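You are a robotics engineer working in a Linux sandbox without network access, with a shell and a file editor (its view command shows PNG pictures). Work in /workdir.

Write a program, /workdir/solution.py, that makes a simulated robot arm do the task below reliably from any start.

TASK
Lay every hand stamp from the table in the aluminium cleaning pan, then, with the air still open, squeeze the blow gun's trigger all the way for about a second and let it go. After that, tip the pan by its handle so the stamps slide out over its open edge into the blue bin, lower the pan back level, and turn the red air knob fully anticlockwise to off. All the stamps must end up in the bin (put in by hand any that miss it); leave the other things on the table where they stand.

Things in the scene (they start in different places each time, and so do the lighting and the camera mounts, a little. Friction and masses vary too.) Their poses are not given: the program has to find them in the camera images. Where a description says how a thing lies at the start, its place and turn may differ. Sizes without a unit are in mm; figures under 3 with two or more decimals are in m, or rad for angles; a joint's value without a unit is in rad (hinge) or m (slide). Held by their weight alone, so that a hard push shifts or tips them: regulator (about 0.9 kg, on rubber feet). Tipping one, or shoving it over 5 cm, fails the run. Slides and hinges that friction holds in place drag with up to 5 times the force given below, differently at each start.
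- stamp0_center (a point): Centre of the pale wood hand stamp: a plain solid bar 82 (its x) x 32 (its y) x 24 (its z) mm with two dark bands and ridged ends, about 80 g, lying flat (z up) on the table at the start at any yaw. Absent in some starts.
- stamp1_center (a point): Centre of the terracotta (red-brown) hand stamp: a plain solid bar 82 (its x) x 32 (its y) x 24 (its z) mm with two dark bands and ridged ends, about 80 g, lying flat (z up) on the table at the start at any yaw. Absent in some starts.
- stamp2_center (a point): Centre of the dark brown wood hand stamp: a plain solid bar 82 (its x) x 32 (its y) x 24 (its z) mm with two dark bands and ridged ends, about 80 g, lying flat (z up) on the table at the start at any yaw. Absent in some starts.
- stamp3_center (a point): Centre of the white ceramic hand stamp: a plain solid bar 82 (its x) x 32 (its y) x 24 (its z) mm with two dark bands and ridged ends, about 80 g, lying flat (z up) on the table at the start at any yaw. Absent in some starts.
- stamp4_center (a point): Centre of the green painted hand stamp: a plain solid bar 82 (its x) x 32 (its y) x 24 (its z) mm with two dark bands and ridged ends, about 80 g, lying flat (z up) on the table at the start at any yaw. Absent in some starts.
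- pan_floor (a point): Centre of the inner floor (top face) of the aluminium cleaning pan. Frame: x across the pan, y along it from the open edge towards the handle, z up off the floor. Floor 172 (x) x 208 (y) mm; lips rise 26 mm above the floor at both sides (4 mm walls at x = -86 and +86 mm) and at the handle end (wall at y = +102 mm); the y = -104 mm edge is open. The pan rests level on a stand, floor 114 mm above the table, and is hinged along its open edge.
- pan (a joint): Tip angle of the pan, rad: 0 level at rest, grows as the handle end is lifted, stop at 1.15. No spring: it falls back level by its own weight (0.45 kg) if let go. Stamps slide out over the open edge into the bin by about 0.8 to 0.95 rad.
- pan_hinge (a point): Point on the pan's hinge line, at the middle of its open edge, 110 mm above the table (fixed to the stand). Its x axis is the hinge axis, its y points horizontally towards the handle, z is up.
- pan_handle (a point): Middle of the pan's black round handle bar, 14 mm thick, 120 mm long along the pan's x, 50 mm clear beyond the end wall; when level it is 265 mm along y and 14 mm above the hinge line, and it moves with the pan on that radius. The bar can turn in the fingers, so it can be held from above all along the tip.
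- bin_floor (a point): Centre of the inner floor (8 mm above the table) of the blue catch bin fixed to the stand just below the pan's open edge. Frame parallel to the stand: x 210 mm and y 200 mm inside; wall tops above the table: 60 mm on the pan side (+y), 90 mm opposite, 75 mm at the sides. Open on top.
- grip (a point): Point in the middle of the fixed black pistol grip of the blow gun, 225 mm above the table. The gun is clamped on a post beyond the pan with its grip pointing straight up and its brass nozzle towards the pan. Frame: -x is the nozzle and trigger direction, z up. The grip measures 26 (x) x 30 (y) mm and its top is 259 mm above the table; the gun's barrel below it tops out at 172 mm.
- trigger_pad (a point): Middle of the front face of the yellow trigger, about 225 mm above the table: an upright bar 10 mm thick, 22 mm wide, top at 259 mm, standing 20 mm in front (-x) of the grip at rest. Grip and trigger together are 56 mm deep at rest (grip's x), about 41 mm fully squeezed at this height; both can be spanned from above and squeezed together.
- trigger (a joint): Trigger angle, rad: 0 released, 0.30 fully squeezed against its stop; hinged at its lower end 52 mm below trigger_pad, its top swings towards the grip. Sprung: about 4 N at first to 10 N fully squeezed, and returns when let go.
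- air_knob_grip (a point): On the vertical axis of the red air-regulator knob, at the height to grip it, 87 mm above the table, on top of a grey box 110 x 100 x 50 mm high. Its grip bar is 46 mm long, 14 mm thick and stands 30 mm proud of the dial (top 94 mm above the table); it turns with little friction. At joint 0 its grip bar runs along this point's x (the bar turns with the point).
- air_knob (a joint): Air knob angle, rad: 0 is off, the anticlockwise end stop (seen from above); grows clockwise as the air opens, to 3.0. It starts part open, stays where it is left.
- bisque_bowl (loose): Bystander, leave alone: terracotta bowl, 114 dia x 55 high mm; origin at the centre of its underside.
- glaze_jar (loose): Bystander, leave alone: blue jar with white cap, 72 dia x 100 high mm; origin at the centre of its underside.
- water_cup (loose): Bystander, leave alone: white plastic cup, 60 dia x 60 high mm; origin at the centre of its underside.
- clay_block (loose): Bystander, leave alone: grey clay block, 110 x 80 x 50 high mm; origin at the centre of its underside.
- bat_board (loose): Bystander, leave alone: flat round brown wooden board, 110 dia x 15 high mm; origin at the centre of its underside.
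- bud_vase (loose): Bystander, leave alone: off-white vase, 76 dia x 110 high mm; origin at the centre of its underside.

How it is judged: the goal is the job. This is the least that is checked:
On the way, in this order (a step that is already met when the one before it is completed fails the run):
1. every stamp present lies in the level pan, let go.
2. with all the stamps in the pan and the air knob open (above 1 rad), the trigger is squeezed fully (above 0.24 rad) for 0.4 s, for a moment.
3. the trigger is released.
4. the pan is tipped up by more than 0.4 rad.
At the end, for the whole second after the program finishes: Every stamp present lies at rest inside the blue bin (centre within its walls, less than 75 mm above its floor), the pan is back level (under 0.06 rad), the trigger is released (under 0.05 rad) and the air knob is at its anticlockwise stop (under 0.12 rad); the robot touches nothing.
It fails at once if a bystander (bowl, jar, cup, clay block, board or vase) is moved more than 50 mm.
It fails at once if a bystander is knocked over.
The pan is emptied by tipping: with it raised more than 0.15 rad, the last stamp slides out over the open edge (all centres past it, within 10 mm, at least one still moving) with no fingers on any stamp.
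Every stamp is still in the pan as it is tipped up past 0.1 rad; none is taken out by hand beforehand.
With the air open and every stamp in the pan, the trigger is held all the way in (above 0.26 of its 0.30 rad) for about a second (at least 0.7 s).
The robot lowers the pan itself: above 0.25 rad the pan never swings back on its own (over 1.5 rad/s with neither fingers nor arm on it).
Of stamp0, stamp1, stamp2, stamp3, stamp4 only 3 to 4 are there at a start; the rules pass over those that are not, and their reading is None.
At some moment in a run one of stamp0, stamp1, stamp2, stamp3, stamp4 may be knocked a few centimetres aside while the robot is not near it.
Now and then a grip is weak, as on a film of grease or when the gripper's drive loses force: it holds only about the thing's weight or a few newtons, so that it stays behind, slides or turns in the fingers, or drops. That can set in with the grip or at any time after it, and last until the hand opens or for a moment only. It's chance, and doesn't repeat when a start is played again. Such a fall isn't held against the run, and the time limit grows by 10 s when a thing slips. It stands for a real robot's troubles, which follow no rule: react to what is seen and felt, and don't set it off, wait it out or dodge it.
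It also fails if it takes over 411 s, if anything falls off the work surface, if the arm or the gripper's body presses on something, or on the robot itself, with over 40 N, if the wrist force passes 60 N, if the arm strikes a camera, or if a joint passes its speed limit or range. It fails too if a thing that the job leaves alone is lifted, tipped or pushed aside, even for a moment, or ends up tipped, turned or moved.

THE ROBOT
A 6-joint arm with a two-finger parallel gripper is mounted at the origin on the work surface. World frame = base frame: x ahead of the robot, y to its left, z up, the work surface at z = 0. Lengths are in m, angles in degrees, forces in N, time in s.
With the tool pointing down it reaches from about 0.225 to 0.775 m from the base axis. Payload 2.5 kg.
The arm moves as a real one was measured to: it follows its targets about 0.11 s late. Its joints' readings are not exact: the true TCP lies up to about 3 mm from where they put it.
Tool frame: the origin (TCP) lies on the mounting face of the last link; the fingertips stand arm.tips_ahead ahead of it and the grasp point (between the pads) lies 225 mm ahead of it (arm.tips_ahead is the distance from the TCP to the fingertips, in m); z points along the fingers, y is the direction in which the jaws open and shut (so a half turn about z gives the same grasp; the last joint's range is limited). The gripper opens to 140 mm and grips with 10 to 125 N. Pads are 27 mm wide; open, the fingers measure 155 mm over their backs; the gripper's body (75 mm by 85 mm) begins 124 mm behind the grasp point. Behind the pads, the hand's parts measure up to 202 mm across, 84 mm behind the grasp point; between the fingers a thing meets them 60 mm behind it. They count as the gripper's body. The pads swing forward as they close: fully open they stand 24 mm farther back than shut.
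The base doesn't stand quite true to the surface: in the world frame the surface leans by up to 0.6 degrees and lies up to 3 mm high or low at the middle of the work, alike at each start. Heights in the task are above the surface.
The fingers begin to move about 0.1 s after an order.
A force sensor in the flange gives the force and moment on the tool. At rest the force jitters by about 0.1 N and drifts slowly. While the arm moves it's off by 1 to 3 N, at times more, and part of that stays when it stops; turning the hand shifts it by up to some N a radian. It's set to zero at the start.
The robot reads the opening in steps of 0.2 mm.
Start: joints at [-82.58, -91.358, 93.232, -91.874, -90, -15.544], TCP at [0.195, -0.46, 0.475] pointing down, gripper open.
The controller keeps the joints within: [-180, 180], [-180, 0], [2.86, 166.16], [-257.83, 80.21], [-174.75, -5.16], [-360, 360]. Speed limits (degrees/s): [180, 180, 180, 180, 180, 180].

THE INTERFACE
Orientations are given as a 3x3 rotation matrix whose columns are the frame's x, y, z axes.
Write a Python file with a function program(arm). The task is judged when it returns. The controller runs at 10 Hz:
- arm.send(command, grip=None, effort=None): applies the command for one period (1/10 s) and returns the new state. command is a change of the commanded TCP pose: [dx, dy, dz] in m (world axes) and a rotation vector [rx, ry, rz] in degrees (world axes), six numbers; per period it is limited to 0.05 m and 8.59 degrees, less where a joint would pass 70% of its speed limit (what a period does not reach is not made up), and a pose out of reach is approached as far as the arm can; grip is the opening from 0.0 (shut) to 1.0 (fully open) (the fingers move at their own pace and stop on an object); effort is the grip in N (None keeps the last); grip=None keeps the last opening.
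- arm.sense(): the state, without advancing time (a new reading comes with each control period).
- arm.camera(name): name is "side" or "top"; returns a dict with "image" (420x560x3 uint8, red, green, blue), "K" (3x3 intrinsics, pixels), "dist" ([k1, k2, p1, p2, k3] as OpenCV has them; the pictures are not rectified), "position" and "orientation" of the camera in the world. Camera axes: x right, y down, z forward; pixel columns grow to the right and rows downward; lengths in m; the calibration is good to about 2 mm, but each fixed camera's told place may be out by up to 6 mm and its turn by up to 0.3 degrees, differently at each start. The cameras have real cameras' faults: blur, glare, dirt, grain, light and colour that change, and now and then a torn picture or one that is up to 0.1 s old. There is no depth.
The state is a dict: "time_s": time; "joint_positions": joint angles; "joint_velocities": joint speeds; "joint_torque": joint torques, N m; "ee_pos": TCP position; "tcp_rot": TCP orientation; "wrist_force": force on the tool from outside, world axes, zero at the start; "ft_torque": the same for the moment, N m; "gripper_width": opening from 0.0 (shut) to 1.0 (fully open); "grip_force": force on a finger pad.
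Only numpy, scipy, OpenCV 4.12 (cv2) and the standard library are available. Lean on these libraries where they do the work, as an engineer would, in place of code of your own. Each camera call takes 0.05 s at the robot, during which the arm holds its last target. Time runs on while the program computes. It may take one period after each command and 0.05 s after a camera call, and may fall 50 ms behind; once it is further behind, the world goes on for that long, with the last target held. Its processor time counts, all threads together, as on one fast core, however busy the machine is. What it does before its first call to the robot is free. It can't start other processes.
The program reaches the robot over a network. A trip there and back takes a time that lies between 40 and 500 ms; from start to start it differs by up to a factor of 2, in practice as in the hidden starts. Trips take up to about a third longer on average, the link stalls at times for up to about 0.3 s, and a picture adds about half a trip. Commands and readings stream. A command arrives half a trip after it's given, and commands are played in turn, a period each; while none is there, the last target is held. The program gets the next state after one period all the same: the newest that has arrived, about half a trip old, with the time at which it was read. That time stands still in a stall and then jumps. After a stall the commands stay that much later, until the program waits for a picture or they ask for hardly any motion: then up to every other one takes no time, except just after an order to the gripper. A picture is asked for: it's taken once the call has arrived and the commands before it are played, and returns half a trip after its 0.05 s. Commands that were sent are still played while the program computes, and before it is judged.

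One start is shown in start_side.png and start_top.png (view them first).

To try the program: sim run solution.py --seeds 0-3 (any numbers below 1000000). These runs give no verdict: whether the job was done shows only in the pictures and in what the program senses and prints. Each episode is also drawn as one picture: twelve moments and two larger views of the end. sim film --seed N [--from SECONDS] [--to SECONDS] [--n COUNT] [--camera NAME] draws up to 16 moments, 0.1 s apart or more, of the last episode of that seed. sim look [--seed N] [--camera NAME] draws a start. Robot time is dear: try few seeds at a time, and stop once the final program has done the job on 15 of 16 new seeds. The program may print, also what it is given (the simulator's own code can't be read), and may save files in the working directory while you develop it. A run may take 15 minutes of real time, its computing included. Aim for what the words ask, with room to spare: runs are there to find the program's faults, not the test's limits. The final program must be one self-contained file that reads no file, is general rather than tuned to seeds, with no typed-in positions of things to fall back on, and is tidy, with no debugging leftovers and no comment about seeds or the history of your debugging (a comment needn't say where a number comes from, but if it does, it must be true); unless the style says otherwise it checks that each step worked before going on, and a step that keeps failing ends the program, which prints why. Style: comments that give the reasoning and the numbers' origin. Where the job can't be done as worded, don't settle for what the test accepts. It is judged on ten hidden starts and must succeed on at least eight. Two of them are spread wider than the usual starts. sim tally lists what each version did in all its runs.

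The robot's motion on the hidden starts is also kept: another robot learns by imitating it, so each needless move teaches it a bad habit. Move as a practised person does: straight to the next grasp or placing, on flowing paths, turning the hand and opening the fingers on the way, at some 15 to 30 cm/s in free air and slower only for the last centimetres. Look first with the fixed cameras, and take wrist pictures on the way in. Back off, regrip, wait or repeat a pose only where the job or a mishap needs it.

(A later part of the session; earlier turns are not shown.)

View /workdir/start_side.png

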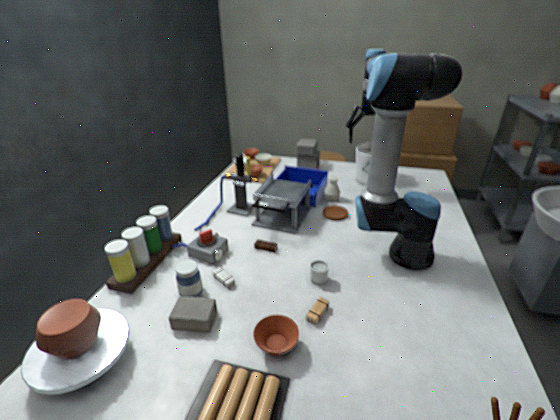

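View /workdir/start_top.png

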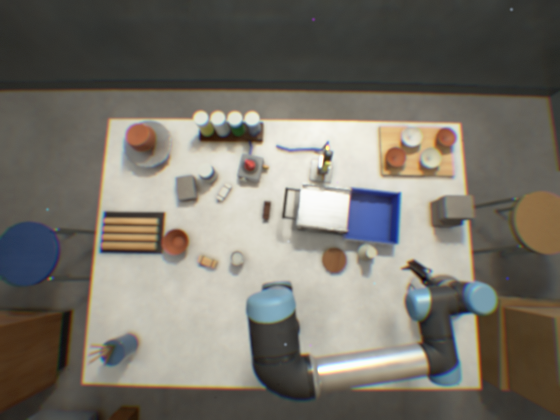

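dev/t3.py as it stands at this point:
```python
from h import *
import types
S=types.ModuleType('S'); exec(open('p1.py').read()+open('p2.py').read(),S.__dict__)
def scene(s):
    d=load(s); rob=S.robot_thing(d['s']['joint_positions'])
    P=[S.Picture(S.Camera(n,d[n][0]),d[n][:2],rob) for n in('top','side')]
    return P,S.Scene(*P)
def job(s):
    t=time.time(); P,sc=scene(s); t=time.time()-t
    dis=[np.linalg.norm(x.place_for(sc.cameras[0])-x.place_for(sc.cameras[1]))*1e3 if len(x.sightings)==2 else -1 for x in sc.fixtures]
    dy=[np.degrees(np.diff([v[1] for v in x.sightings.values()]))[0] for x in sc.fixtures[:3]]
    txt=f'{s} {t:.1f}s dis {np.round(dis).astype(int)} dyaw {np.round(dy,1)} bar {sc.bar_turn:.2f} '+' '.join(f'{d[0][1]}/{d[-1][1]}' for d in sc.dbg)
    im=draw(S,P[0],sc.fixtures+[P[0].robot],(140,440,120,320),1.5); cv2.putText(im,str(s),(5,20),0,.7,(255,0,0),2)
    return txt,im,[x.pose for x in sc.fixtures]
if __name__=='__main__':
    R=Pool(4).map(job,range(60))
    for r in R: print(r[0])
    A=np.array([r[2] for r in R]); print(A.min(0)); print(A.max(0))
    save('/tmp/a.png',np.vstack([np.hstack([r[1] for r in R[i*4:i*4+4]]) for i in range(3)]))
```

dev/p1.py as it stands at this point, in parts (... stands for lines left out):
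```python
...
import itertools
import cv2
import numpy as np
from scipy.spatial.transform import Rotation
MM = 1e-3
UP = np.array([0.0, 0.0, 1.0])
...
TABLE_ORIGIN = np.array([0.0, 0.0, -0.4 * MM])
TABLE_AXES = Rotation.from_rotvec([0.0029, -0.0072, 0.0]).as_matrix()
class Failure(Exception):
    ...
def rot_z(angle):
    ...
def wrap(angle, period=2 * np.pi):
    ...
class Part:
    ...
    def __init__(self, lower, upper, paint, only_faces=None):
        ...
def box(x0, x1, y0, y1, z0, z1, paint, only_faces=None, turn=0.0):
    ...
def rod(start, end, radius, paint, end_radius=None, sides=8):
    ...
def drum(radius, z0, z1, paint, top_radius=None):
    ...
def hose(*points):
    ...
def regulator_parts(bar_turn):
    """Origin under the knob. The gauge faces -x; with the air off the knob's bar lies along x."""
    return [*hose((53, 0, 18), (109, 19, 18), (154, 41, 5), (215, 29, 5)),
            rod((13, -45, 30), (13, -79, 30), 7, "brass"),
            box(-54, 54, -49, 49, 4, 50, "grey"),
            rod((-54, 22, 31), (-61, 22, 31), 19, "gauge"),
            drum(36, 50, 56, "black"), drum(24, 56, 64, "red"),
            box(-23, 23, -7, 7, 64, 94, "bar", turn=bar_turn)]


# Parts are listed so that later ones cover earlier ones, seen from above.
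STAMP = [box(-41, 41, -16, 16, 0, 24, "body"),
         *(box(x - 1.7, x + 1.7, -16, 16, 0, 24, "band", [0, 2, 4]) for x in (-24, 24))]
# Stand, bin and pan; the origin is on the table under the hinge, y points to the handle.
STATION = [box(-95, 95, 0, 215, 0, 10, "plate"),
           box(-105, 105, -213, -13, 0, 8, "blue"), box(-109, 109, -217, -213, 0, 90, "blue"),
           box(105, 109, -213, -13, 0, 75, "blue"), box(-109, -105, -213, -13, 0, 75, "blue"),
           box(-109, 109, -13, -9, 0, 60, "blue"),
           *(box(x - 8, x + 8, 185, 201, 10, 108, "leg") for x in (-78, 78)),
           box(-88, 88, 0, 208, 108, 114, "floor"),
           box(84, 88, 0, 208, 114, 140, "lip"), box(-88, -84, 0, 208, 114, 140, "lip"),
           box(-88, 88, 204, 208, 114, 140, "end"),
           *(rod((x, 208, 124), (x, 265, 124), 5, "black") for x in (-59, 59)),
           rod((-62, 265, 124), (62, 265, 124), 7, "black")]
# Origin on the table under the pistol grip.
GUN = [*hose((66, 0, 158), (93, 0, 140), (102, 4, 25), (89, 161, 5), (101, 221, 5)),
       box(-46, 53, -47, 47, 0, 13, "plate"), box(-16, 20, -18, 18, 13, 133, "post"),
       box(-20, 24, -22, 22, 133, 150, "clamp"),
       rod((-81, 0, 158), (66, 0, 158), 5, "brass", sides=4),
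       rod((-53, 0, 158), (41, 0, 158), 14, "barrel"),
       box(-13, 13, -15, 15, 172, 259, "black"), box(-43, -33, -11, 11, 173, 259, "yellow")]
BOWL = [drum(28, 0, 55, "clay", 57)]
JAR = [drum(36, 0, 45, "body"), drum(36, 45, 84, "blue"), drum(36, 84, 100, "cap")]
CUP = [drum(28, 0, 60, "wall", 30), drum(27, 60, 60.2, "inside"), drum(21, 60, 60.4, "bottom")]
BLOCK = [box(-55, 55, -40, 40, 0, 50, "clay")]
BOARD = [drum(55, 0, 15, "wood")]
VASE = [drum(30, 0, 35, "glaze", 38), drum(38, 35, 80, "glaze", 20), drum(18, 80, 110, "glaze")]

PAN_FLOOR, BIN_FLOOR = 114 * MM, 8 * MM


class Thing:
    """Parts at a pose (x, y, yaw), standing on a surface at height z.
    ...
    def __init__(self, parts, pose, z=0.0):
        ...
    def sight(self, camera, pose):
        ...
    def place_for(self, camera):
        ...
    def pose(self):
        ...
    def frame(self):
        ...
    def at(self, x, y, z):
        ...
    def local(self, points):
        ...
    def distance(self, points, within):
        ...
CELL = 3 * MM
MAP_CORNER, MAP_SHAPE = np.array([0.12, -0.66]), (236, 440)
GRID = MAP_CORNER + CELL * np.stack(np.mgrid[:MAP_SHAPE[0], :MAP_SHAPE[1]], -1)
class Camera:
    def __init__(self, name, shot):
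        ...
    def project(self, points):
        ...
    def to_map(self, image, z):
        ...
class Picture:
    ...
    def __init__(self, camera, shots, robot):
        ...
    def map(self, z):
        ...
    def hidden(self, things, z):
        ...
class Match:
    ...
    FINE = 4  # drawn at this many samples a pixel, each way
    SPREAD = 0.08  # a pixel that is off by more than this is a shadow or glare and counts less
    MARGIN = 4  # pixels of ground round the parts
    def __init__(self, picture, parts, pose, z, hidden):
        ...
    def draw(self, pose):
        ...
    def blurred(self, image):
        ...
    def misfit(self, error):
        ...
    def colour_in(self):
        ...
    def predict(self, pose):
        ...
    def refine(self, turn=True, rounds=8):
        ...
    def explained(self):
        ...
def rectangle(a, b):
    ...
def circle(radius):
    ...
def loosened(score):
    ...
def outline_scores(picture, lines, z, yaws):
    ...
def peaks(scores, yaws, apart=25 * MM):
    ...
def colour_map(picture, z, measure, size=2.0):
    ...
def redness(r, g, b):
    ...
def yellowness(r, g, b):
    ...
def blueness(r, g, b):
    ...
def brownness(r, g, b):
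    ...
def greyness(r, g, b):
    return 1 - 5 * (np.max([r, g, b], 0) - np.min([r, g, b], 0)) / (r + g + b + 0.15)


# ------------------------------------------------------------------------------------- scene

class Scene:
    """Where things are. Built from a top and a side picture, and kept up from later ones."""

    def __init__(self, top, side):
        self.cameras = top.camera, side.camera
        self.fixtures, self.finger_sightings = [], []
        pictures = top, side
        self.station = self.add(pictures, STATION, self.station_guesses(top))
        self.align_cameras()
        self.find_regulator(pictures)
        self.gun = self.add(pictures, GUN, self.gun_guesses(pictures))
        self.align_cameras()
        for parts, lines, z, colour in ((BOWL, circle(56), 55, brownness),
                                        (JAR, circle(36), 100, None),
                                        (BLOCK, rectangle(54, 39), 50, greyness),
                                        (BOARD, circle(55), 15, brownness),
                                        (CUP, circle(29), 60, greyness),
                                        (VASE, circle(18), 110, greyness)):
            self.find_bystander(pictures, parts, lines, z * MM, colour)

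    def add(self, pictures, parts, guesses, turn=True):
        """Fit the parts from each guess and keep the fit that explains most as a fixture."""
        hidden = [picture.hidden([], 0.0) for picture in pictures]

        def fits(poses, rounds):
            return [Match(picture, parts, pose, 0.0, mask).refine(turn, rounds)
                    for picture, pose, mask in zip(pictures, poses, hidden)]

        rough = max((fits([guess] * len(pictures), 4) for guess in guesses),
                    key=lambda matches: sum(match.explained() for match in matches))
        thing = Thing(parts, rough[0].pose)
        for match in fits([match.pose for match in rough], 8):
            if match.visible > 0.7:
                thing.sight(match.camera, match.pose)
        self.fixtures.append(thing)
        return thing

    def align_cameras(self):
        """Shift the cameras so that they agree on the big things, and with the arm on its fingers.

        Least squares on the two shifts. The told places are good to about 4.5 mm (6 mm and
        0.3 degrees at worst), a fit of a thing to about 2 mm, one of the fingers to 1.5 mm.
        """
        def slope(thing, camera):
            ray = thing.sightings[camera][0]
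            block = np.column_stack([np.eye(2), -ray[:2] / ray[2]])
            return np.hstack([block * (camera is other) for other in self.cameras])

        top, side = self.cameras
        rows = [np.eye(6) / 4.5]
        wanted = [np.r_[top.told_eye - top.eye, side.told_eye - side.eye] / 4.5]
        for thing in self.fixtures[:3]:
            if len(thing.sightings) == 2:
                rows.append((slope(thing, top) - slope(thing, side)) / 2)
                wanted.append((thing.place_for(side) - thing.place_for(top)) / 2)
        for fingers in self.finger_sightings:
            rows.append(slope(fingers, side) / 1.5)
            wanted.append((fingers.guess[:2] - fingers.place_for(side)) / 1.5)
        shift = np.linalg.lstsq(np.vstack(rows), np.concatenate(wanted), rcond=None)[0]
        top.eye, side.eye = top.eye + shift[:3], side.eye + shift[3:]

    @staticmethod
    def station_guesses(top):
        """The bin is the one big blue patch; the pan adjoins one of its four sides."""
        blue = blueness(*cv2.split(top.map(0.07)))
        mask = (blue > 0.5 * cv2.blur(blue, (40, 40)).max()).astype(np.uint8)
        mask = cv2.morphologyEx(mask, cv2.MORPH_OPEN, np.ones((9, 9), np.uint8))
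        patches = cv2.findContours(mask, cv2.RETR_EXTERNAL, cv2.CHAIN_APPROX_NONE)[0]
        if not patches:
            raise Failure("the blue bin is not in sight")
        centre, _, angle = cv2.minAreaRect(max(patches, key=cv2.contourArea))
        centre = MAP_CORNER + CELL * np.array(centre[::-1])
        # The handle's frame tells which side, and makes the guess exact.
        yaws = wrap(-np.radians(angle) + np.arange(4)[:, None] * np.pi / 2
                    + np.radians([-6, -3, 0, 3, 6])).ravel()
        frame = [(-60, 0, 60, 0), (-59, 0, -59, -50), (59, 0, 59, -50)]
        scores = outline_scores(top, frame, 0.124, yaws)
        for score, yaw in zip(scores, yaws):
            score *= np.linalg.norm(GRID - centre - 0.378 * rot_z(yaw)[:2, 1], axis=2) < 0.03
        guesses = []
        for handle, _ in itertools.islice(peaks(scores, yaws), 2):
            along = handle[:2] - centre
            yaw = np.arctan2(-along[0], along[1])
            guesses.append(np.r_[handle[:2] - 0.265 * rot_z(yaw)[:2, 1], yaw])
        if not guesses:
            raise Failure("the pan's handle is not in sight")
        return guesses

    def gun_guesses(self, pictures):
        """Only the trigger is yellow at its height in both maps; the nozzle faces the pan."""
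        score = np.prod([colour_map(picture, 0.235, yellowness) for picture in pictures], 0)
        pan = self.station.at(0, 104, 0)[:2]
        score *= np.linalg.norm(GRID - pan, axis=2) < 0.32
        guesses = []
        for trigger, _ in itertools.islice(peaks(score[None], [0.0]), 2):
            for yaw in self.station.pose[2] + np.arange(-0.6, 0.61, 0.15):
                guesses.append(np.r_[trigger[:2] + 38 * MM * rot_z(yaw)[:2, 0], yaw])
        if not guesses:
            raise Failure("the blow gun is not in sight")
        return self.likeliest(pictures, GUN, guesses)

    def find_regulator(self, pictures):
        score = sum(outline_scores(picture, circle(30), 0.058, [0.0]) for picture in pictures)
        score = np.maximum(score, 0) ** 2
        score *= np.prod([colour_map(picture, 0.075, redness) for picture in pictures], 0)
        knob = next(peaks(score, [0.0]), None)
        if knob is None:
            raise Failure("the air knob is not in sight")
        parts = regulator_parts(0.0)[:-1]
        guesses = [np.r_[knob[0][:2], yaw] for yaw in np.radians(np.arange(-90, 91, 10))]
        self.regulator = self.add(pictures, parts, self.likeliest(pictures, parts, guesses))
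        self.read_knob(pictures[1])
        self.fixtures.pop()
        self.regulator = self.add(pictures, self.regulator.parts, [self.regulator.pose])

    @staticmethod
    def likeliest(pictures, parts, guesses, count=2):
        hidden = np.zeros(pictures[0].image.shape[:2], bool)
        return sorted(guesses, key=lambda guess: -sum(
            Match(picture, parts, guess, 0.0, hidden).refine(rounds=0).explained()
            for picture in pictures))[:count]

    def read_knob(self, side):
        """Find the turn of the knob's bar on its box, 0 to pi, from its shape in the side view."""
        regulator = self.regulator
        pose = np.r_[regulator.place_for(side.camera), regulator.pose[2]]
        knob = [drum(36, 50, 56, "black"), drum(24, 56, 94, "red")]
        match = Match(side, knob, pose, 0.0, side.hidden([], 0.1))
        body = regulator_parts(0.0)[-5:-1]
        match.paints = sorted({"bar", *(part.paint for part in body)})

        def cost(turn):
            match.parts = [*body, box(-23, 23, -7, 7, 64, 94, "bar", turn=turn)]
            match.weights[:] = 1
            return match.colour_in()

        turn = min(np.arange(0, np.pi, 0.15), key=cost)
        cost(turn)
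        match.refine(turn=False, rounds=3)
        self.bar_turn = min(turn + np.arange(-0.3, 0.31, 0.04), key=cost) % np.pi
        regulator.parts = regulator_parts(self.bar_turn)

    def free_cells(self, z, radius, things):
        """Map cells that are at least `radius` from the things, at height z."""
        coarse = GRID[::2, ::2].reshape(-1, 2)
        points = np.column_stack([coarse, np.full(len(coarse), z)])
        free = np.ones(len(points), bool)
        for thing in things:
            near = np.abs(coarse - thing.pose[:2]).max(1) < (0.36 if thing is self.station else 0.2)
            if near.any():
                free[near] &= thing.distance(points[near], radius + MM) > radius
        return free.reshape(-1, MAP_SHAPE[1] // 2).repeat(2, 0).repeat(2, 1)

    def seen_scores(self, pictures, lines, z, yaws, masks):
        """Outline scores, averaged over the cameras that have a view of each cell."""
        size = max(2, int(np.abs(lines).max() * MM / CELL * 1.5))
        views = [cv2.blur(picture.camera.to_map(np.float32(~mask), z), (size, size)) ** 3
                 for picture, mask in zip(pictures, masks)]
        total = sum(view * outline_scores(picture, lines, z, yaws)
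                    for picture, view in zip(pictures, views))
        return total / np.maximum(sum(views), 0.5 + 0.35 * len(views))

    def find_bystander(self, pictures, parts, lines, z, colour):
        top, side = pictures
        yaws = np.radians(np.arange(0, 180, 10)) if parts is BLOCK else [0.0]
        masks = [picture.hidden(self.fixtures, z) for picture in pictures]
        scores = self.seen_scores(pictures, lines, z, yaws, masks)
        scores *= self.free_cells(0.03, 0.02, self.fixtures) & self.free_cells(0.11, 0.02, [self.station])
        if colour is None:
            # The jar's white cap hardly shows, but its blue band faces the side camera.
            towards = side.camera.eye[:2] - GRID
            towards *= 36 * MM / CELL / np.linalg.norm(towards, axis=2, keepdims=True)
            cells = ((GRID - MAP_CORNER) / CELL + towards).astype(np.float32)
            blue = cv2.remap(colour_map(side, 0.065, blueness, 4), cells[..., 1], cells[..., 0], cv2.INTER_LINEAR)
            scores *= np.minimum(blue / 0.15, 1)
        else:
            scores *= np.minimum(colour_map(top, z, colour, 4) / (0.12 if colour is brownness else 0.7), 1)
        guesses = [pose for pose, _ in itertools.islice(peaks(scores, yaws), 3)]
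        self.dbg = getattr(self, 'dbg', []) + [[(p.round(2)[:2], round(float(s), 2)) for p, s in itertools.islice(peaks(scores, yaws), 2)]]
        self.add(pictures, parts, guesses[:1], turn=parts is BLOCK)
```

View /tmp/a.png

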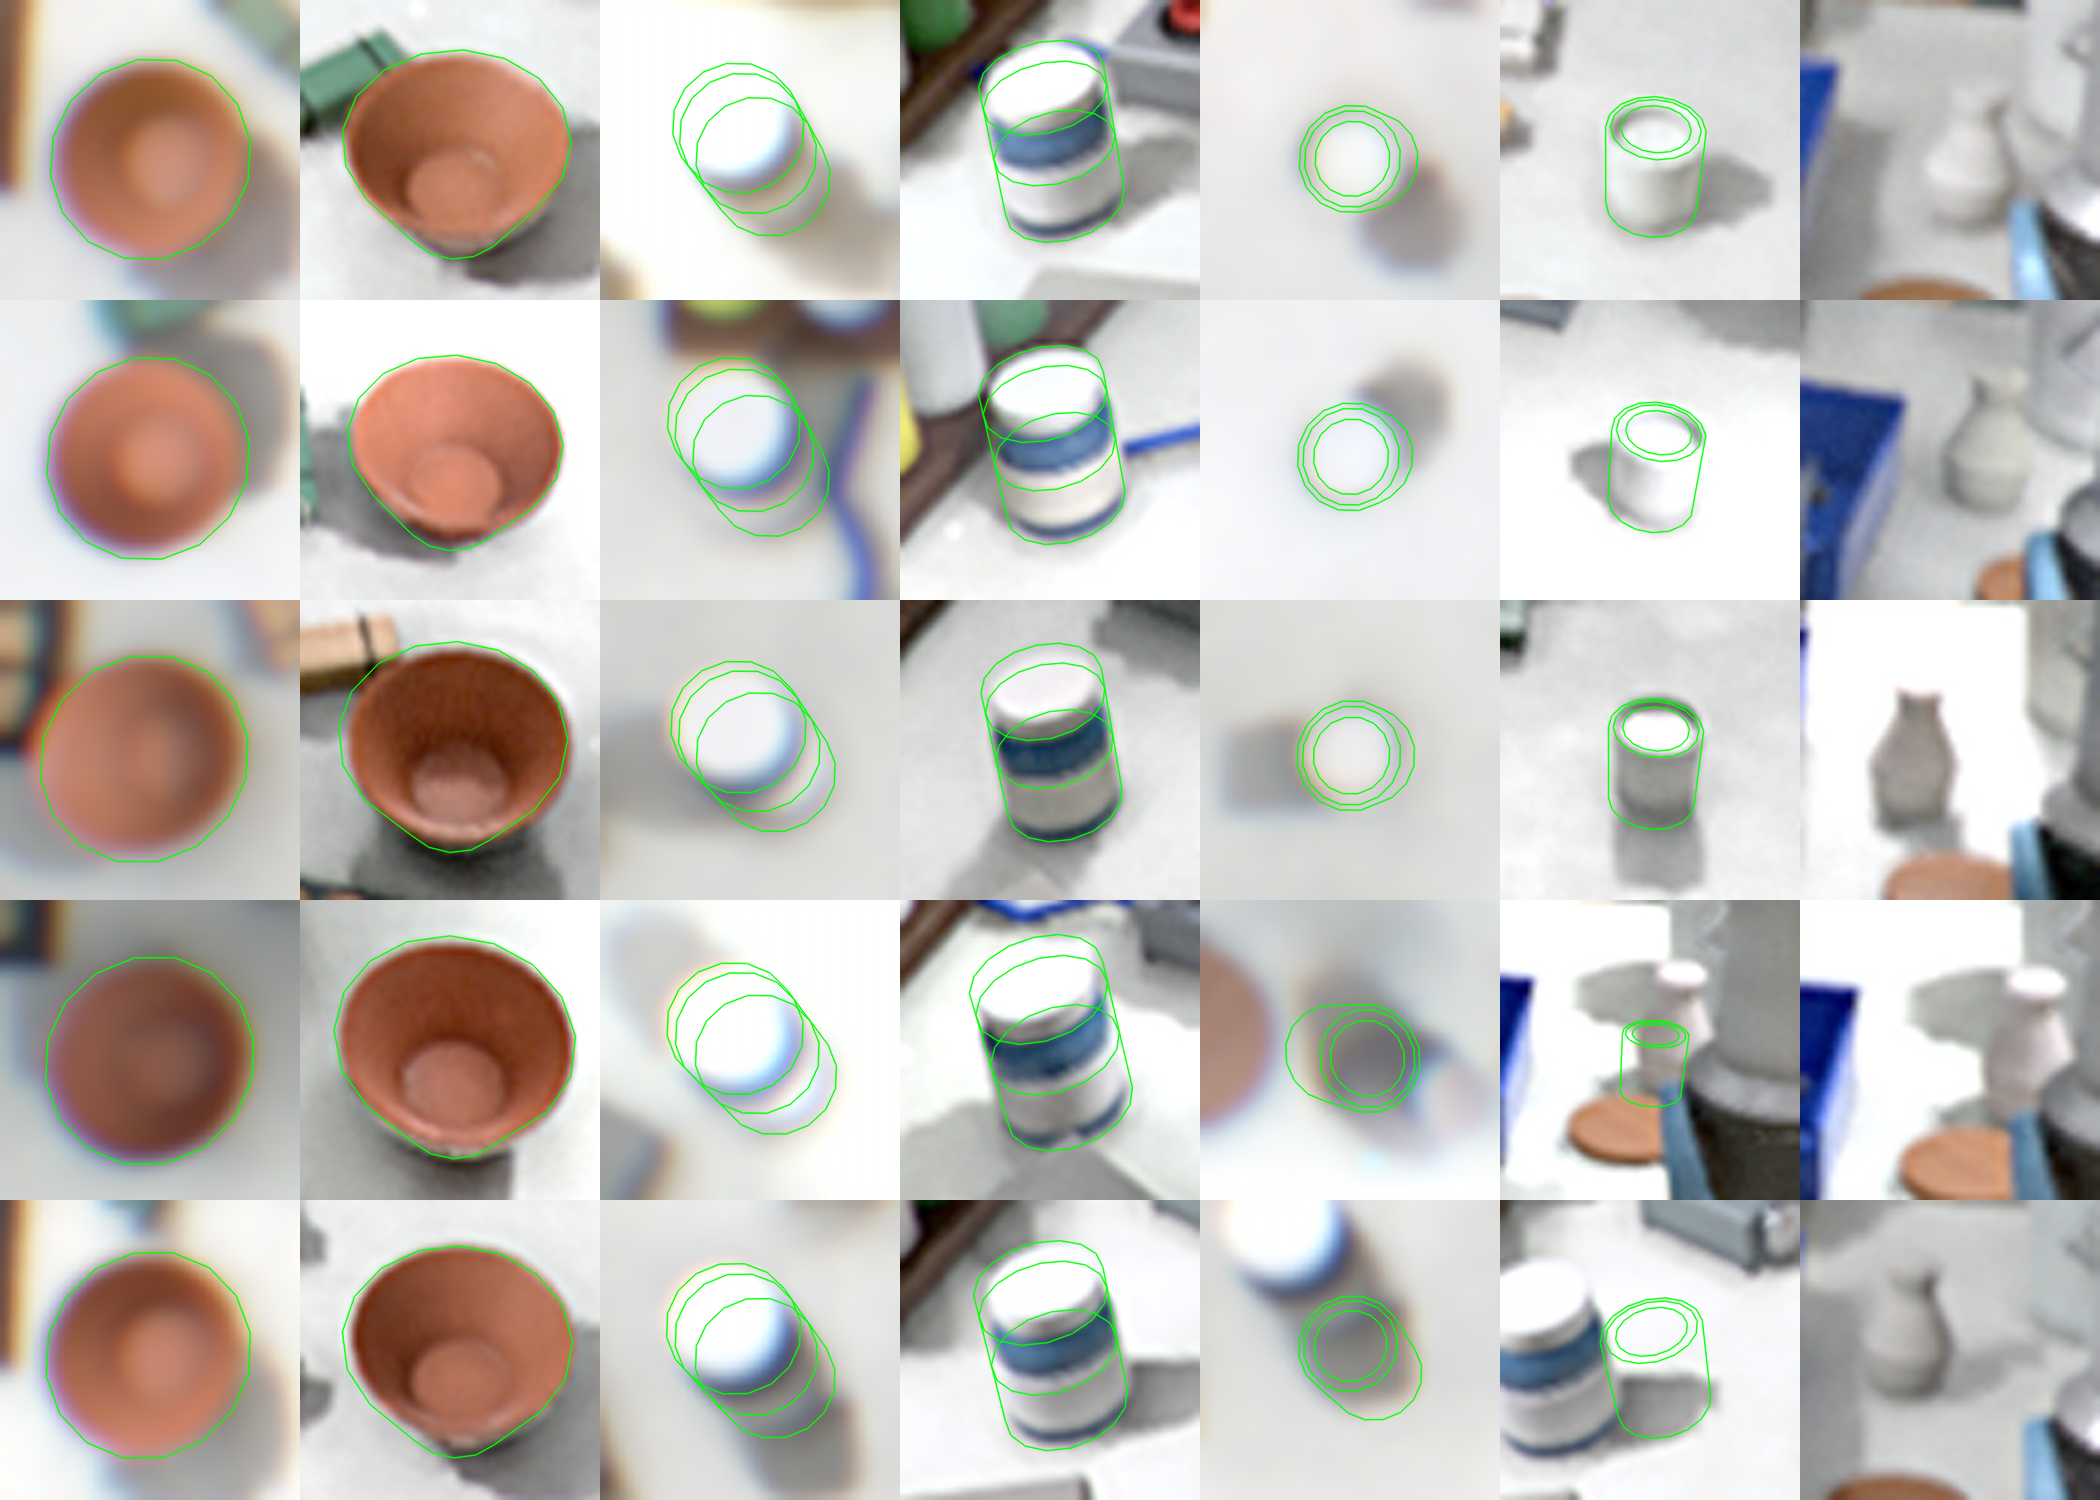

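```bash
cd /workdir/dev; python3 - <<'E'
s=open('p1.py').read()
s=s.replace('''BOWL = [drum(28, 0, 55, "clay", 57)]
JAR = [drum(36, 0, 45, "body"), drum(36, 45, 84, "blue"), drum(36, 84, 100, "cap")]
CUP = [drum(28, 0, 60, "wall", 30), drum(27, 60, 60.2, "inside"), drum(21, 60, 60.4, "bottom")]
''','''BOWL = [drum(28, 0, 54, "clay", 56)]
JAR = [drum(35, 0, 10, "blue"), drum(35, 10, 52, "label"), drum(35, 52, 82, "blue"),
       drum(33, 84, 98, "cap")]
CUP = [drum(29, 0, 60, "wall"), drum(28, 59, 60, "inside"), drum(23, 55, 56, "water")]
''')
s=s.replace('''VASE = [drum(30, 0, 35, "glaze", 38), drum(38, 35, 80, "glaze", 20), drum(18, 80, 110, "glaze")]''',
'''VASE = [drum(30, 0, 35, "glaze", 38), drum(38, 35, 85, "glaze", 18), drum(16, 85, 110, "neck", 20)]''')
a=s.index('        for parts, lines, z, colour in ((BOWL'); b=s.index('    def add(self')
s=s[:a]+'''        self.find_bystanders(pictures)

'''+s[b:]
a=s.index('    def find_regulator'); b=s.index('    def read_knob')
s=s[:a]+'''    def find_regulator(self, pictures):
        """A red spot in a dark ring, on a box whose gauge faces the robot to within 45 degrees."""
        ring = sum(outline_scores(picture, circle(30), 0.058, [0.0]) for picture in pictures)
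        red = np.prod([colour_map(picture, 0.075, redness) for picture in pictures], 0)
        knob = next(peaks(np.maximum(ring, 0) ** 2 * red, [0.0]), None)
        if knob is None:
            raise Failure("the air knob is not in sight")
        parts = regulator_parts(0.0)[:-1]
        guesses = [np.r_[knob[0][:2], yaw] for yaw in np.radians(np.arange(-42, 43, 7))]
        self.regulator = self.add(pictures, parts, self.likeliest(pictures, parts, guesses))
        self.read_knob(pictures[1])

    @staticmethod
    def likeliest(pictures, parts, guesses, count=2):
        hidden = np.zeros(pictures[0].image.shape[:2], bool)
        return sorted(guesses, key=lambda guess: -sum(
            Match(picture, parts, guess, 0.0, hidden).refine(rounds=0).explained()
            for picture in pictures))[:count]

'''+s[b:]
a=s.index('    def free_cells')
s=s[:a]+'''    @staticmethod
    def open_cells(things, radius):
        """Map cells that are more than `radius` from the footprint of each thing's lower parts."""
        taken = np.zeros(MAP_SHAPE, np.uint8)
        for thing in things:
            origin, axes = thing.frame
            for part in thing.parts:
                if part.paint != "hose" and part.corners[:, 2].min() < 0.1:
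                    cells = ((part.corners @ axes.T + origin)[:, :2] - MAP_CORNER) / CELL
                    cv2.fillConvexPoly(taken, cv2.convexHull(cells[:, ::-1].astype(np.int32)), 1)
        return cv2.distanceTransform(1 - taken, cv2.DIST_L2, 3) > radius / CELL

    @staticmethod
    def seen_scores(pictures, masks, lines, z, yaws):
        """Outline scores, averaged over the cameras that have a view of each cell."""
        size = int(np.abs(lines).max() * MM / CELL * 1.5)
        views = [cv2.blur(picture.camera.to_map(np.float32(~mask), z), (size, size)) ** 3
                 for picture, mask in zip(pictures, masks)]
        total = sum(view * outline_scores(picture, lines, z, yaws)
                    for picture, view in zip(pictures, views))
        return total / np.maximum(sum(views), 0.5 + 0.35 * len(views))

    def find_bystanders(self, pictures):
        """Each is the best free place for its outlines, among the places of the right colour."""
        top, side = pictures

        def brown(z):
            return colour_map(top, z, brownness, 4) / 0.12

        def grey(z):
            return colour_map(top, z, greyness, 4) / 0.7

        def white(z):
            """Grey and no darker than its surroundings, which rules out round shadows."""
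            light = [picture.map(z).mean(2) for picture in pictures]
            ratio = np.min([cv2.blur(m, (9, 9)) / (cv2.blur(m, (41, 41)) + 0.01) for m in light], 0)
            return np.minimum(grey(z), (loosened(ratio) - 0.8) / 0.2)

        # The jar's white cap hardly shows, but its blue band faces the side camera.
        towards = side.camera.eye[:2] - GRID
        facing = GRID + 35 * MM * towards / np.linalg.norm(towards, axis=2, keepdims=True)
        rows, columns = np.float32((facing - MAP_CORNER) / CELL).transpose(2, 0, 1)
        band, label = (cv2.remap(colour_map(side, z, blueness, 4), columns, rows, cv2.INTER_LINEAR)
                       for z in (0.067, 0.03))
        searches = [
            (BOWL, brown(0.055), [(circle(56), 55)]),
            (JAR, np.minimum((band - label) / 0.12, white(0.1)),
             [(circle(33), 98), (circle(34), 82), (circle(35), 52), (circle(35), 5)]),
            (BLOCK, grey(0.05), [(rectangle(54, 39), 50)]),
            (BOARD, brown(0.015), [(circle(55), 15)]),
            (CUP, white(0.058), [(circle(29), 60), (circle(25), 56), (circle(29), 0)]),
            (VASE, white(0.11), [(circle(20), 110), (circle(37), 40), (circle(30), 0)])]
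        self.dbg = []
        for parts, colour, outlines in searches:
            yaws = np.radians(np.arange(0, 180, 12)) if parts is BLOCK else [0.0]
            masks = [picture.hidden(self.fixtures, outlines[0][1] * MM) for picture in pictures]
            scores = np.mean([self.seen_scores(pictures, masks, lines, z * MM, yaws)
                              for lines, z in outlines], 0)
            scores *= np.clip(colour, 0, 1) * self.open_cells(self.fixtures, 0.03)
            self.dbg.append([(p.round(2)[:2], round(float(s), 2)) for p, s in itertools.islice(peaks(scores, yaws), 2)])
            for guess, _ in itertools.islice(peaks(scores, yaws), 1):
                self.add(pictures, parts, [guess], turn=parts is BLOCK)
'''
s=s.replace('''        rough = max((fits([guess] * len(pictures), 4) for guess in guesses),
                    key=lambda matches: sum(match.explained() for match in matches))''','''        rough = max((fits([guess] * len(pictures), 3) for guess in guesses),
                    key=lambda matches: sum(match.explained() for match in matches))''')
open('p1.py','w').write(s)
E
cat >> t3.py <<'E'
    for k in range(1,9):
        m=np.median(A[:,k,:2],0); print(k,[(s,A[s,k].round(2)) for s in range(60) if np.abs(A[s,k,:2]-m).max()>.14])
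E
python3 t3.py; python3 -c "
from t3 import *
import cProfile,pstats
cProfile.run('scene(3)','/tmp/p'); pstats.Stats('/tmp/p').sort_stats('cumtime').print_stats(25)" | cut -c1-130
```

```text
0 5.5s dis [ 1  5  3 13 14  8 10  1 13] dyaw [ 0.2 -2.3  0.6] bar 1.75 0.77/0.57 0.37/0.18 0.6/0.36 0.79/0.47 0.46/0.27 0.23/0.22
1 4.6s dis [ 1  2  2  1 11  7  5  2 11] dyaw [-0.1 -1.7  0.7] bar 1.86 0.87/0.48 0.31/0.13 0.64/0.43 0.87/0.5 0.5/0.2 0.25/0.25
2 4.8s dis [ 1  1  1  1  9  5  2 10 27] dyaw [ 0.1 -2.6  0.6] bar 1.71 0.83/0.44 0.31/0.13 0.67/0.42 0.84/0.48 0.45/0.25 0.32/0.21
3 5.0s dis [ 2  4  2  3  8  4  3  7 16] dyaw [ 0.6 -3.7  1.2] bar 0.81 0.83/0.53 0.39/0.15 0.6/0.36 0.73/0.47 0.46/0.25 0.25/0.22
4 5.2s dis [ 2  4  2  5  8  5 -1  7 11] dyaw [ 0.4 -2.4  1. ] bar 0.58 0.89/0.72 0.3/0.08 0.54/0.39 0.72/0.4 0.45/0.33 0.31/0.26
5 5.2s dis [ 2  1  2  5  9  5  4  5 20] dyaw [ 0.5 -0.7 -0.4] bar 1.71 0.85/0.38 0.27/0.14 0.4/0.32 0.83/0.54 0.36/0.28 0.22/0.2
6 5.1s dis [ 3  2  4  4 10  3 -1  6  2] dyaw [ 0.2 -2.2  0.3] bar 1.18 0.82/0.68 0.35/0.13 0.51/0.39 0.85/0.54 0.51/0.27 0.3/0.28
7 4.9s dis [ 2  1  1  4  6  3 -1  4 13] dyaw [ 0.6 -3.1  0.8] bar 1.18 0.88/0.65 0.09/0.08 0.61/0.44 0.64/0.41 0.43/0.28 0.26/0.24
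8 4.3s dis [1 2 2 1 4 3 6 5 4] dyaw [ 0.5 -0.5  0.4] bar 1.37 0.87/0.52 0.38/0.12 0.47/0.37 0.9/0.62 0.25/0.24 0.24/0.23
9 4.3s dis [ 1  3  2  6  8  4  3  7 24] dyaw [ 0.9 -1.4  0.3] bar 1.22 0.82/0.41 0.33/0.21 0.62/0.41 0.85/0.43 0.33/0.22 0.22/0.18
10 4.4s dis [ 0  2  2  5  7  3 -1  1 22] dyaw [ 0.1 -2.2  0.6] bar 0.77 0.88/0.72 0.5/0.17 0.57/0.44 0.73/0.46 0.38/0.22 0.24/0.21
11 5.3s dis [ 3  3  3  3  8  4 14  5 10] dyaw [ 0.3 -0.8 -0.5] bar 1.37 0.85/0.38 0.31/0.11 0.57/0.35 0.49/0.34 0.36/0.25 0.3/0.23
12 6.0s dis [ 0  2  2  9  5  5 -1  4  3] dyaw [0.8 0.  0.8] bar 1.26 0.81/0.69 0.48/0.16 0.4/0.37 0.81/0.41 0.54/0.29 0.29/0.26
13 6.3s dis [ 3  1  3  2  7  2  7  6 13] dyaw [ 0.2 -1.  -0.8] bar 0.66 0.64/0.52 0.34/0.12 0.67/0.41 0.88/0.51 0.49/0.25 0.25/0.24
14 5.8s dis [ 1  1  1  4  7  2 -1  1 -1] dyaw [ 0.1 -0.6  0.4] bar 1.19 0.83/0.62 0.31/0.19 0.59/0.39 0.67/0.4 0.51/0.24 0.32/0.2
15 5.8s dis [2 2 1 4 5 3 5 1 5] dyaw [ 0.2 -1.3 -0.2] bar 1.41 0.9/0.65 0.41/0.16 0.55/0.38 0.87/0.5 0.53/0.25 0.3/0.29
16 4.4s dis [1 1 2 4 3 1 5 2 2] dyaw [ 0.5 -0.4 -0.1] bar 1.33 0.87/0.61 0.2/0.13 0.51/0.38 0.85/0.46 0.48/0.27 0.39/0.25
17 4.7s dis [ 1  2  2  0  9  3  2  6 22] dyaw [-0.4 -1.8  0.2] bar 1.10 0.83/0.59 0.36/0.09 0.66/0.39 0.8/0.38 0.45/0.39 0.25/0.24
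18 4.5s dis [ 1  2  3  2 11  4  4  7 12] dyaw [ 0.4 -2.   0.3] bar 1.33 0.87/0.61 0.33/0.17 0.47/0.38 0.85/0.38 0.32/0.28 0.26/0.23
19 4.5s dis [ 0  1  1  2  6 17  7  1  3] dyaw [-0.  -1.5  0.3] bar 1.18 0.87/0.53 0.38/0.08 0.47/0.45 0.7/0.42 0.53/0.26 0.41/0.28
20 5.9s dis [ 0  1  1  3  5  3 -1 53 -1] dyaw [ 0.7 -0.8 -0.1] bar 1.44 0.91/0.73 0.45/0.15 0.6/0.42 0.82/0.42 0.3/0.29 0.44/0.27
21 5.5s dis [ 1  1  2  5 12  9  8  6  4] dyaw [ 0.4 -1.6  0.5] bar 0.77 0.87/0.43 0.36/0.1 0.59/0.39 0.73/0.41 0.43/0.25 0.23/0.22
22 5.2s dis [ 1  2  1  6 10  4 10  3  5] dyaw [ 0.9 -1.9  1.8] bar 1.48 0.88/0.42 0.43/0.18 0.68/0.43 0.79/0.47 0.36/0.24 0.25/0.24
23 5.8s dis [ 3  3  2  9  6  8  9  4 16] dyaw [1.3 0.6 1.1] bar 1.26 0.87/0.56 0.41/0.1 0.58/0.41 0.76/0.37 0.51/0.33 0.26/0.25
24 4.6s dis [ 1  1  3  2 10  5  2  9 12] dyaw [ 0.1 -1.3  0. ] bar 1.48 0.88/0.46 0.36/0.18 0.65/0.4 0.88/0.52 0.44/0.31 0.22/0.21
25 5.9s dis [ 4  2  2  9  3  2 -1  4 26] dyaw [0.1 0.2 0.7] bar 1.56 0.83/0.56 0.4/0.11 0.49/0.35 0.65/0.39 0.49/0.28 0.22/0.21
26 5.8s dis [ 2  2  3  5 10  6 -1  6 12] dyaw [ 0.7 -1.7  0.3] bar 1.60 0.87/0.72 0.29/0.15 0.59/0.34 0.87/0.5 0.43/0.27 0.24/0.22
27 6.0s dis [ 2  1  2  3 21  4 -1  4 -1] dyaw [ 0.4 -0.5 -0.1] bar 1.45 0.88/0.7 0.07/0.05 0.58/0.47 0.76/0.4 0.54/0.31 0.35/0.28
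28 5.2s dis [ 2  4  3 10 15  2 -1  6 16] dyaw [0.1 1.7 0.1] bar 0.62 0.84/0.56 0.08/0.06 0.5/0.39 0.61/0.4 0.54/0.28 0.27/0.27
29 4.7s dis [ 3  3  1  5 13  6  1  8 37] dyaw [-0.4 -2.6  0.3] bar 1.67 0.87/0.56 0.29/0.1 0.64/0.38 0.83/0.51 0.42/0.27 0.39/0.29
30 5.1s dis [2 1 2 4 3 1 5 0 4] dyaw [0.1 0.7 0.6] bar 0.88 0.89/0.46 0.31/0.14 0.57/0.41 0.75/0.46 0.54/0.26 0.35/0.27
31 5.1s dis [2 4 5 4 7 3 9 1 5] dyaw [ 0.7 -1.3  1.3] bar 1.33 0.87/0.57 0.39/0.11 0.46/0.36 0.89/0.49 0.46/0.27 0.32/0.3
32 4.4s dis [ 1  2  2  5 10  4  3  2  6] dyaw [ 0.5 -0.8 -0. ] bar 1.48 0.81/0.45 0.3/0.19 0.61/0.41 0.88/0.52 0.46/0.25 0.24/0.24
33 4.9s dis [ 3  1  2  2 10  2  7  2  2] dyaw [ 0.1 -1.4  0.2] bar 1.41 0.87/0.51 0.45/0.22 0.63/0.37 0.78/0.47 0.48/0.27 0.4/0.23
34 5.9s dis [ 4  3  1 11  2  6  1  5 12] dyaw [ 0.5  1.1 -0.3] bar 1.18 0.88/0.45 0.27/0.09 0.52/0.36 0.58/0.4 0.53/0.26 0.29/0.24
35 4.3s dis [ 0  1  1  2 10  5  8  2  3] dyaw [ 0.3 -1.8  0.6] bar 0.69 0.87/0.61 0.42/0.16 0.6/0.4 0.87/0.47 0.53/0.38 0.33/0.26
36 6.2s dis [ 2  2  0  5  4  2 -1  2  8] dyaw [ 0.7 -0.5  1.1] bar 1.93 0.89/0.69 0.1/0.07 0.57/0.48 0.68/0.35 0.51/0.26 0.24/0.22
37 5.2s dis [ 1  2  3  4  8  3  2 13 39] dyaw [ 0.6 -1.  -0. ] bar 1.63 0.8/0.57 0.34/0.17 0.53/0.36 0.79/0.42 0.36/0.25 0.25/0.24
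38 5.7s dis [2 3 1 9 2 2 6 3 2] dyaw [0.8 0.6 0.7] bar 0.51 0.9/0.47 0.15/0.06 0.58/0.4 0.78/0.42 0.52/0.29 0.31/0.24
39 5.8s dis [ 3  2  1  6  1  1 -1  4  6] dyaw [0.6 5.8 0.2] bar 0.66 0.81/0.41 0.33/0.07 0.52/0.36 0.4/0.36 0.51/0.25 0.29/0.25
40 4.9s dis [ 2  2  1  3  8  3 -1 11 25] dyaw [-0.2 -1.6 -0.5] bar 1.59 0.87/0.69 0.36/0.24 0.67/0.38 0.84/0.45 0.51/0.3 0.27/0.24
41 4.5s dis [ 0  1  2  8  4  5 -1  5 16] dyaw [1.  2.2 1.3] bar 0.83 0.81/0.43 0.41/0.15 0.53/0.36 0.49/0.32 0.5/0.28 0.23/0.21
42 4.5s dis [ 2  2  2  8  2  5 10  1 30] dyaw [ 1.1 -2.2  1.2] bar 1.33 0.81/0.45 0.36/0.1 0.53/0.34 0.7/0.41 0.5/0.29 0.24/0.22
43 4.3s dis [ 4  1  3  6 13  7  1  6 15] dyaw [ 0.2 -2.7 -0.3] bar 1.63 0.88/0.41 0.3/0.12 0.59/0.42 0.84/0.54 0.54/0.22 0.24/0.22
44 4.4s dis [ 2  4  2  1  9  4  3  6 40] dyaw [ 0.2 -2.7 -0.2] bar 1.44 0.81/0.62 0.35/0.11 0.66/0.36 0.82/0.5 0.42/0.27 0.36/0.24
45 6.1s dis [ 0  3  2  4  9  1  2  1 10] dyaw [ 0.5 -2.   1. ] bar 1.67 0.87/0.54 0.32/0.12 0.58/0.4 0.84/0.52 0.43/0.26 0.29/0.28
46 5.7s dis [3 0 3 5 7 2 6 6 3] dyaw [ 0.3 -3.7  0.7] bar 1.07 0.82/0.43 0.45/0.14 0.56/0.36 0.88/0.6 0.5/0.27 0.26/0.25
47 4.9s dis [ 1  2  2  3 13  8  2  8 37] dyaw [ 0.5 -2.6  0.8] bar 1.25 0.86/0.46 0.24/0.09 0.58/0.37 0.75/0.47 0.41/0.28 0.35/0.26
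48 4.8s dis [ 2  4  2  4  6  5  1 11 38] dyaw [ 0.7 -2.3  1. ] bar 0.96 0.86/0.44 0.38/0.18 0.67/0.4 0.84/0.47 0.45/0.25 0.25/0.24
49 5.4s dis [ 1  1  1  6 15  7  6  7  5] dyaw [ 0.7 -2.2 -1.2] bar 1.78 0.84/0.41 0.32/0.12 0.6/0.41 0.73/0.45 0.42/0.27 0.25/0.23
50 4.8s dis [ 0  1  0  6  4  5 15  4  6] dyaw [ 0.2 -0.6 -0.1] bar 0.51 0.84/0.65 0.38/0.16 0.51/0.37 0.76/0.47 0.46/0.24 0.35/0.21
51 5.7s dis [ 2  3  3  5  9  6  7  5 15] dyaw [ 0.7 -1.6  0.7] bar 1.48 0.86/0.6 0.37/0.17 0.62/0.36 0.86/0.48 0.46/0.3 0.23/0.21
52 4.5s dis [ 3  1  2  7  5  3  5  3 -1] dyaw [-0.4 -1.3  0.9] bar 1.26 0.85/0.61 0.46/0.16 0.57/0.42 0.83/0.48 0.52/0.26 0.41/0.26
53 5.3s dis [2 2 1 7 2 4 5 1 6] dyaw [ 0.2 -3.3 -0.4] bar 1.48 0.83/0.46 0.31/0.17 0.53/0.4 0.81/0.53 0.55/0.27 0.35/0.29
54 4.4s dis [ 2  1  2  4  7  5 10 10 19] dyaw [ 0.1 -2.7  0.3] bar 0.70 0.86/0.41 0.37/0.08 0.58/0.36 0.87/0.38 0.3/0.27 0.23/0.22
55 4.7s dis [ 1  2  3  3 10  5  3  2 14] dyaw [-0.3 -1.8  0.6] bar 1.48 0.88/0.56 0.35/0.1 0.65/0.39 0.82/0.51 0.46/0.23 0.25/0.23
56 5.4s dis [ 2  3  4  3 11  5  6  8 23] dyaw [ 0.5 -1.9  1. ] bar 1.29 0.79/0.38 0.32/0.11 0.54/0.45 0.83/0.41 0.32/0.25 0.23/0.23
57 6.2s dis [ 0  2  2  4 10  4 -1  9  7] dyaw [ 0.6 -1.1  0.4] bar 1.33 0.89/0.74 0.34/0.13 0.63/0.4 0.83/0.41 0.45/0.28 0.3/0.23
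58 5.9s dis [ 3  1  2  1 13  4  5  2  2] dyaw [-0.1 -1.6 -0.1] bar 1.22 0.88/0.68 0.37/0.1 0.6/0.36 0.82/0.51 0.44/0.26 0.31/0.22
59 4.9s dis [ 1  3  1  3 12  7 12  8 17] dyaw [ 0.7 -2.8  0.8] bar 1.78 0.87/0.39 0.34/0.12 0.65/0.41 0.75/0.43 0.44/0.22 0.24/0.24
[[ 0.401 -0.396 -0.123]
 [ 0.56   0.009 -0.296]
 [ 0.598 -0.299 -0.295]
 [ 0.185  0.329  0.   ]
 [ 0.344 -0.533  0.   ]
 [ 0.503 -0.666 -0.076]
 [ 0.169 -0.366  0.   ]
 [ 0.246 -0.673  0.   ]
 [ 0.214 -0.53   0.   ]]
[[ 0.521 -0.15   0.114]
 [ 0.707  0.261  0.78 ]
 [ 0.703 -0.029  0.283]
 [ 0.395  0.538  0.   ]
 [ 0.759  0.402  0.   ]
 [ 0.678  0.64   3.017]
 [ 0.333 -0.188  0.   ]
 [ 0.769  0.268  0.   ]
 [ 0.789  0.473  0.   ]]
1 []
2 [(7, array([ 0.61, -0.03,  0.08]))]
3 []
4 [(27, array([ 0.34, -0.53,  0.  ])), (28, array([ 0.36, -0.52,  0.  ]))]
5 [(5, array([0.6 , 0.64, 0.4 ])), (19, array([ 0.5 , -0.67,  0.08]))]
6 []
7 [(8, array([ 0.77, -0.67,  0.  ])), (20, array([ 0.67, -0.04,  0.  ]))]
8 [(0, array([ 0.75, -0.28,  0.  ])), (1, array([0.52, 0.02, 0.  ])), (3, array([ 0.75, -0.18,  0.  ])), (4, array([ 0.68, -0.2 ,  0.  ])), (5, array([ 0.77, -0.29,  0.  ])), (9, array([0.67, 0.31, 0.  ])), (10, array([ 0.72, -0.17,  0.  ])), (11, array([ 0.7 , -0.22,  0.  ])), (17, array([0.41, 0.35, 0.  ])), (18, array([ 0.77, -0.22,  0.  ])), (22, array([0.44, 0.46, 0.  ])), (23, array([ 0.72, -0.31,  0.  ])), (24, array([ 0.74, -0.28,  0.  ])), (25, array([0.49, 0.3 , 0.  ])), (28, array([0.64, 0.31, 0.  ])), (36, array([0.44, 0.41, 0.  ])), (37, array([0.72, 0.28, 0.  ])), (39, array([ 0.42, -0.53,  0.  ])), (40, array([0.7 , 0.33, 0.  ])), (41, array([ 0.79, -0.09,  0.  ])), (42, array([0.35, 0.3 , 0.  ])), (43, array([ 0.75, -0.27,  0.  ])), (45, array([0.36, 0.27, 0.  ])), (51, array([ 0.74, -0.17,  0.  ])), (54, array([ 0.74, -0.24,  0.  ])), (55, array([0.46, 0.45, 0.  ])), (57, array([0.39, 0.47, 0.  ]))]
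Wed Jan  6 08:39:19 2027    /tmp/p

         345883 function calls (345789 primitive calls) in 5.165 seconds

   Ordered by: cumulative time
   List reduced from 317 to 25 due to restriction <25>

   ncalls  tottime  percall  cumtime  percall filename:lineno(function)
        1    0.000    0.000    5.165    5.165 {built-in method builtins.exec}
        1    0.000    0.000    5.165    5.165 <string>:1(<module>)
        1    0.002    0.002    5.165    5.165 /workdir/dev/t3.py:4(scene)
        1    0.005    0.005    5.067    5.067 <string>:443(__init__)
      105    0.140    0.001    2.458    0.023 <string>:337(refine)
        9    0.000    0.000    2.192    0.244 <string>:454(add)
       21    0.001    0.000    2.109    0.100 <string>:458(fits)
        1    0.010    0.010    2.105    2.105 <string>:596(find_bystanders)
      276    0.006    0.000    2.091    0.008 {built-in method builtins.sum}
       29    0.064    0.002    1.589    0.055 <string>:380(outline_scores)
      279    0.535    0.002    1.477    0.005 <string>:305(colour_in)
  127/103    0.002    0.000    1.373    0.013 {built-in method builtins.max}
       13    0.037    0.003    1.329    0.102 <string>:586(seen_scores)
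      152    1.307    0.009    1.307    0.009 {filter2D}
       21    0.000    0.000    1.306    0.062 <string>:462(<genexpr>)
       39    0.005    0.000    1.242    0.032 <string>:592(<genexpr>)
     1070    0.440    0.000    0.894    0.001 <string>:284(draw)
      686    0.041    0.000    0.890    0.001 <string>:332(predict)
        1    0.000    0.000    0.831    0.831 <string>:535(find_regulator)
  333/271    0.001    0.000    0.738    0.003 {built-in method builtins.sorted}
        2    0.000    0.000    0.737    0.369 <string>:547(likeliest)
       31    0.000    0.000    0.737    0.024 <string>:550(<lambda>)
       93    0.002    0.000    0.737    0.008 <string>:550(<genexpr>)
        1    0.002    0.002    0.512    0.512 <string>:522(gun_guesses)
        1    0.053    0.053    0.439    0.439 <string>:495(station_guesses)
```

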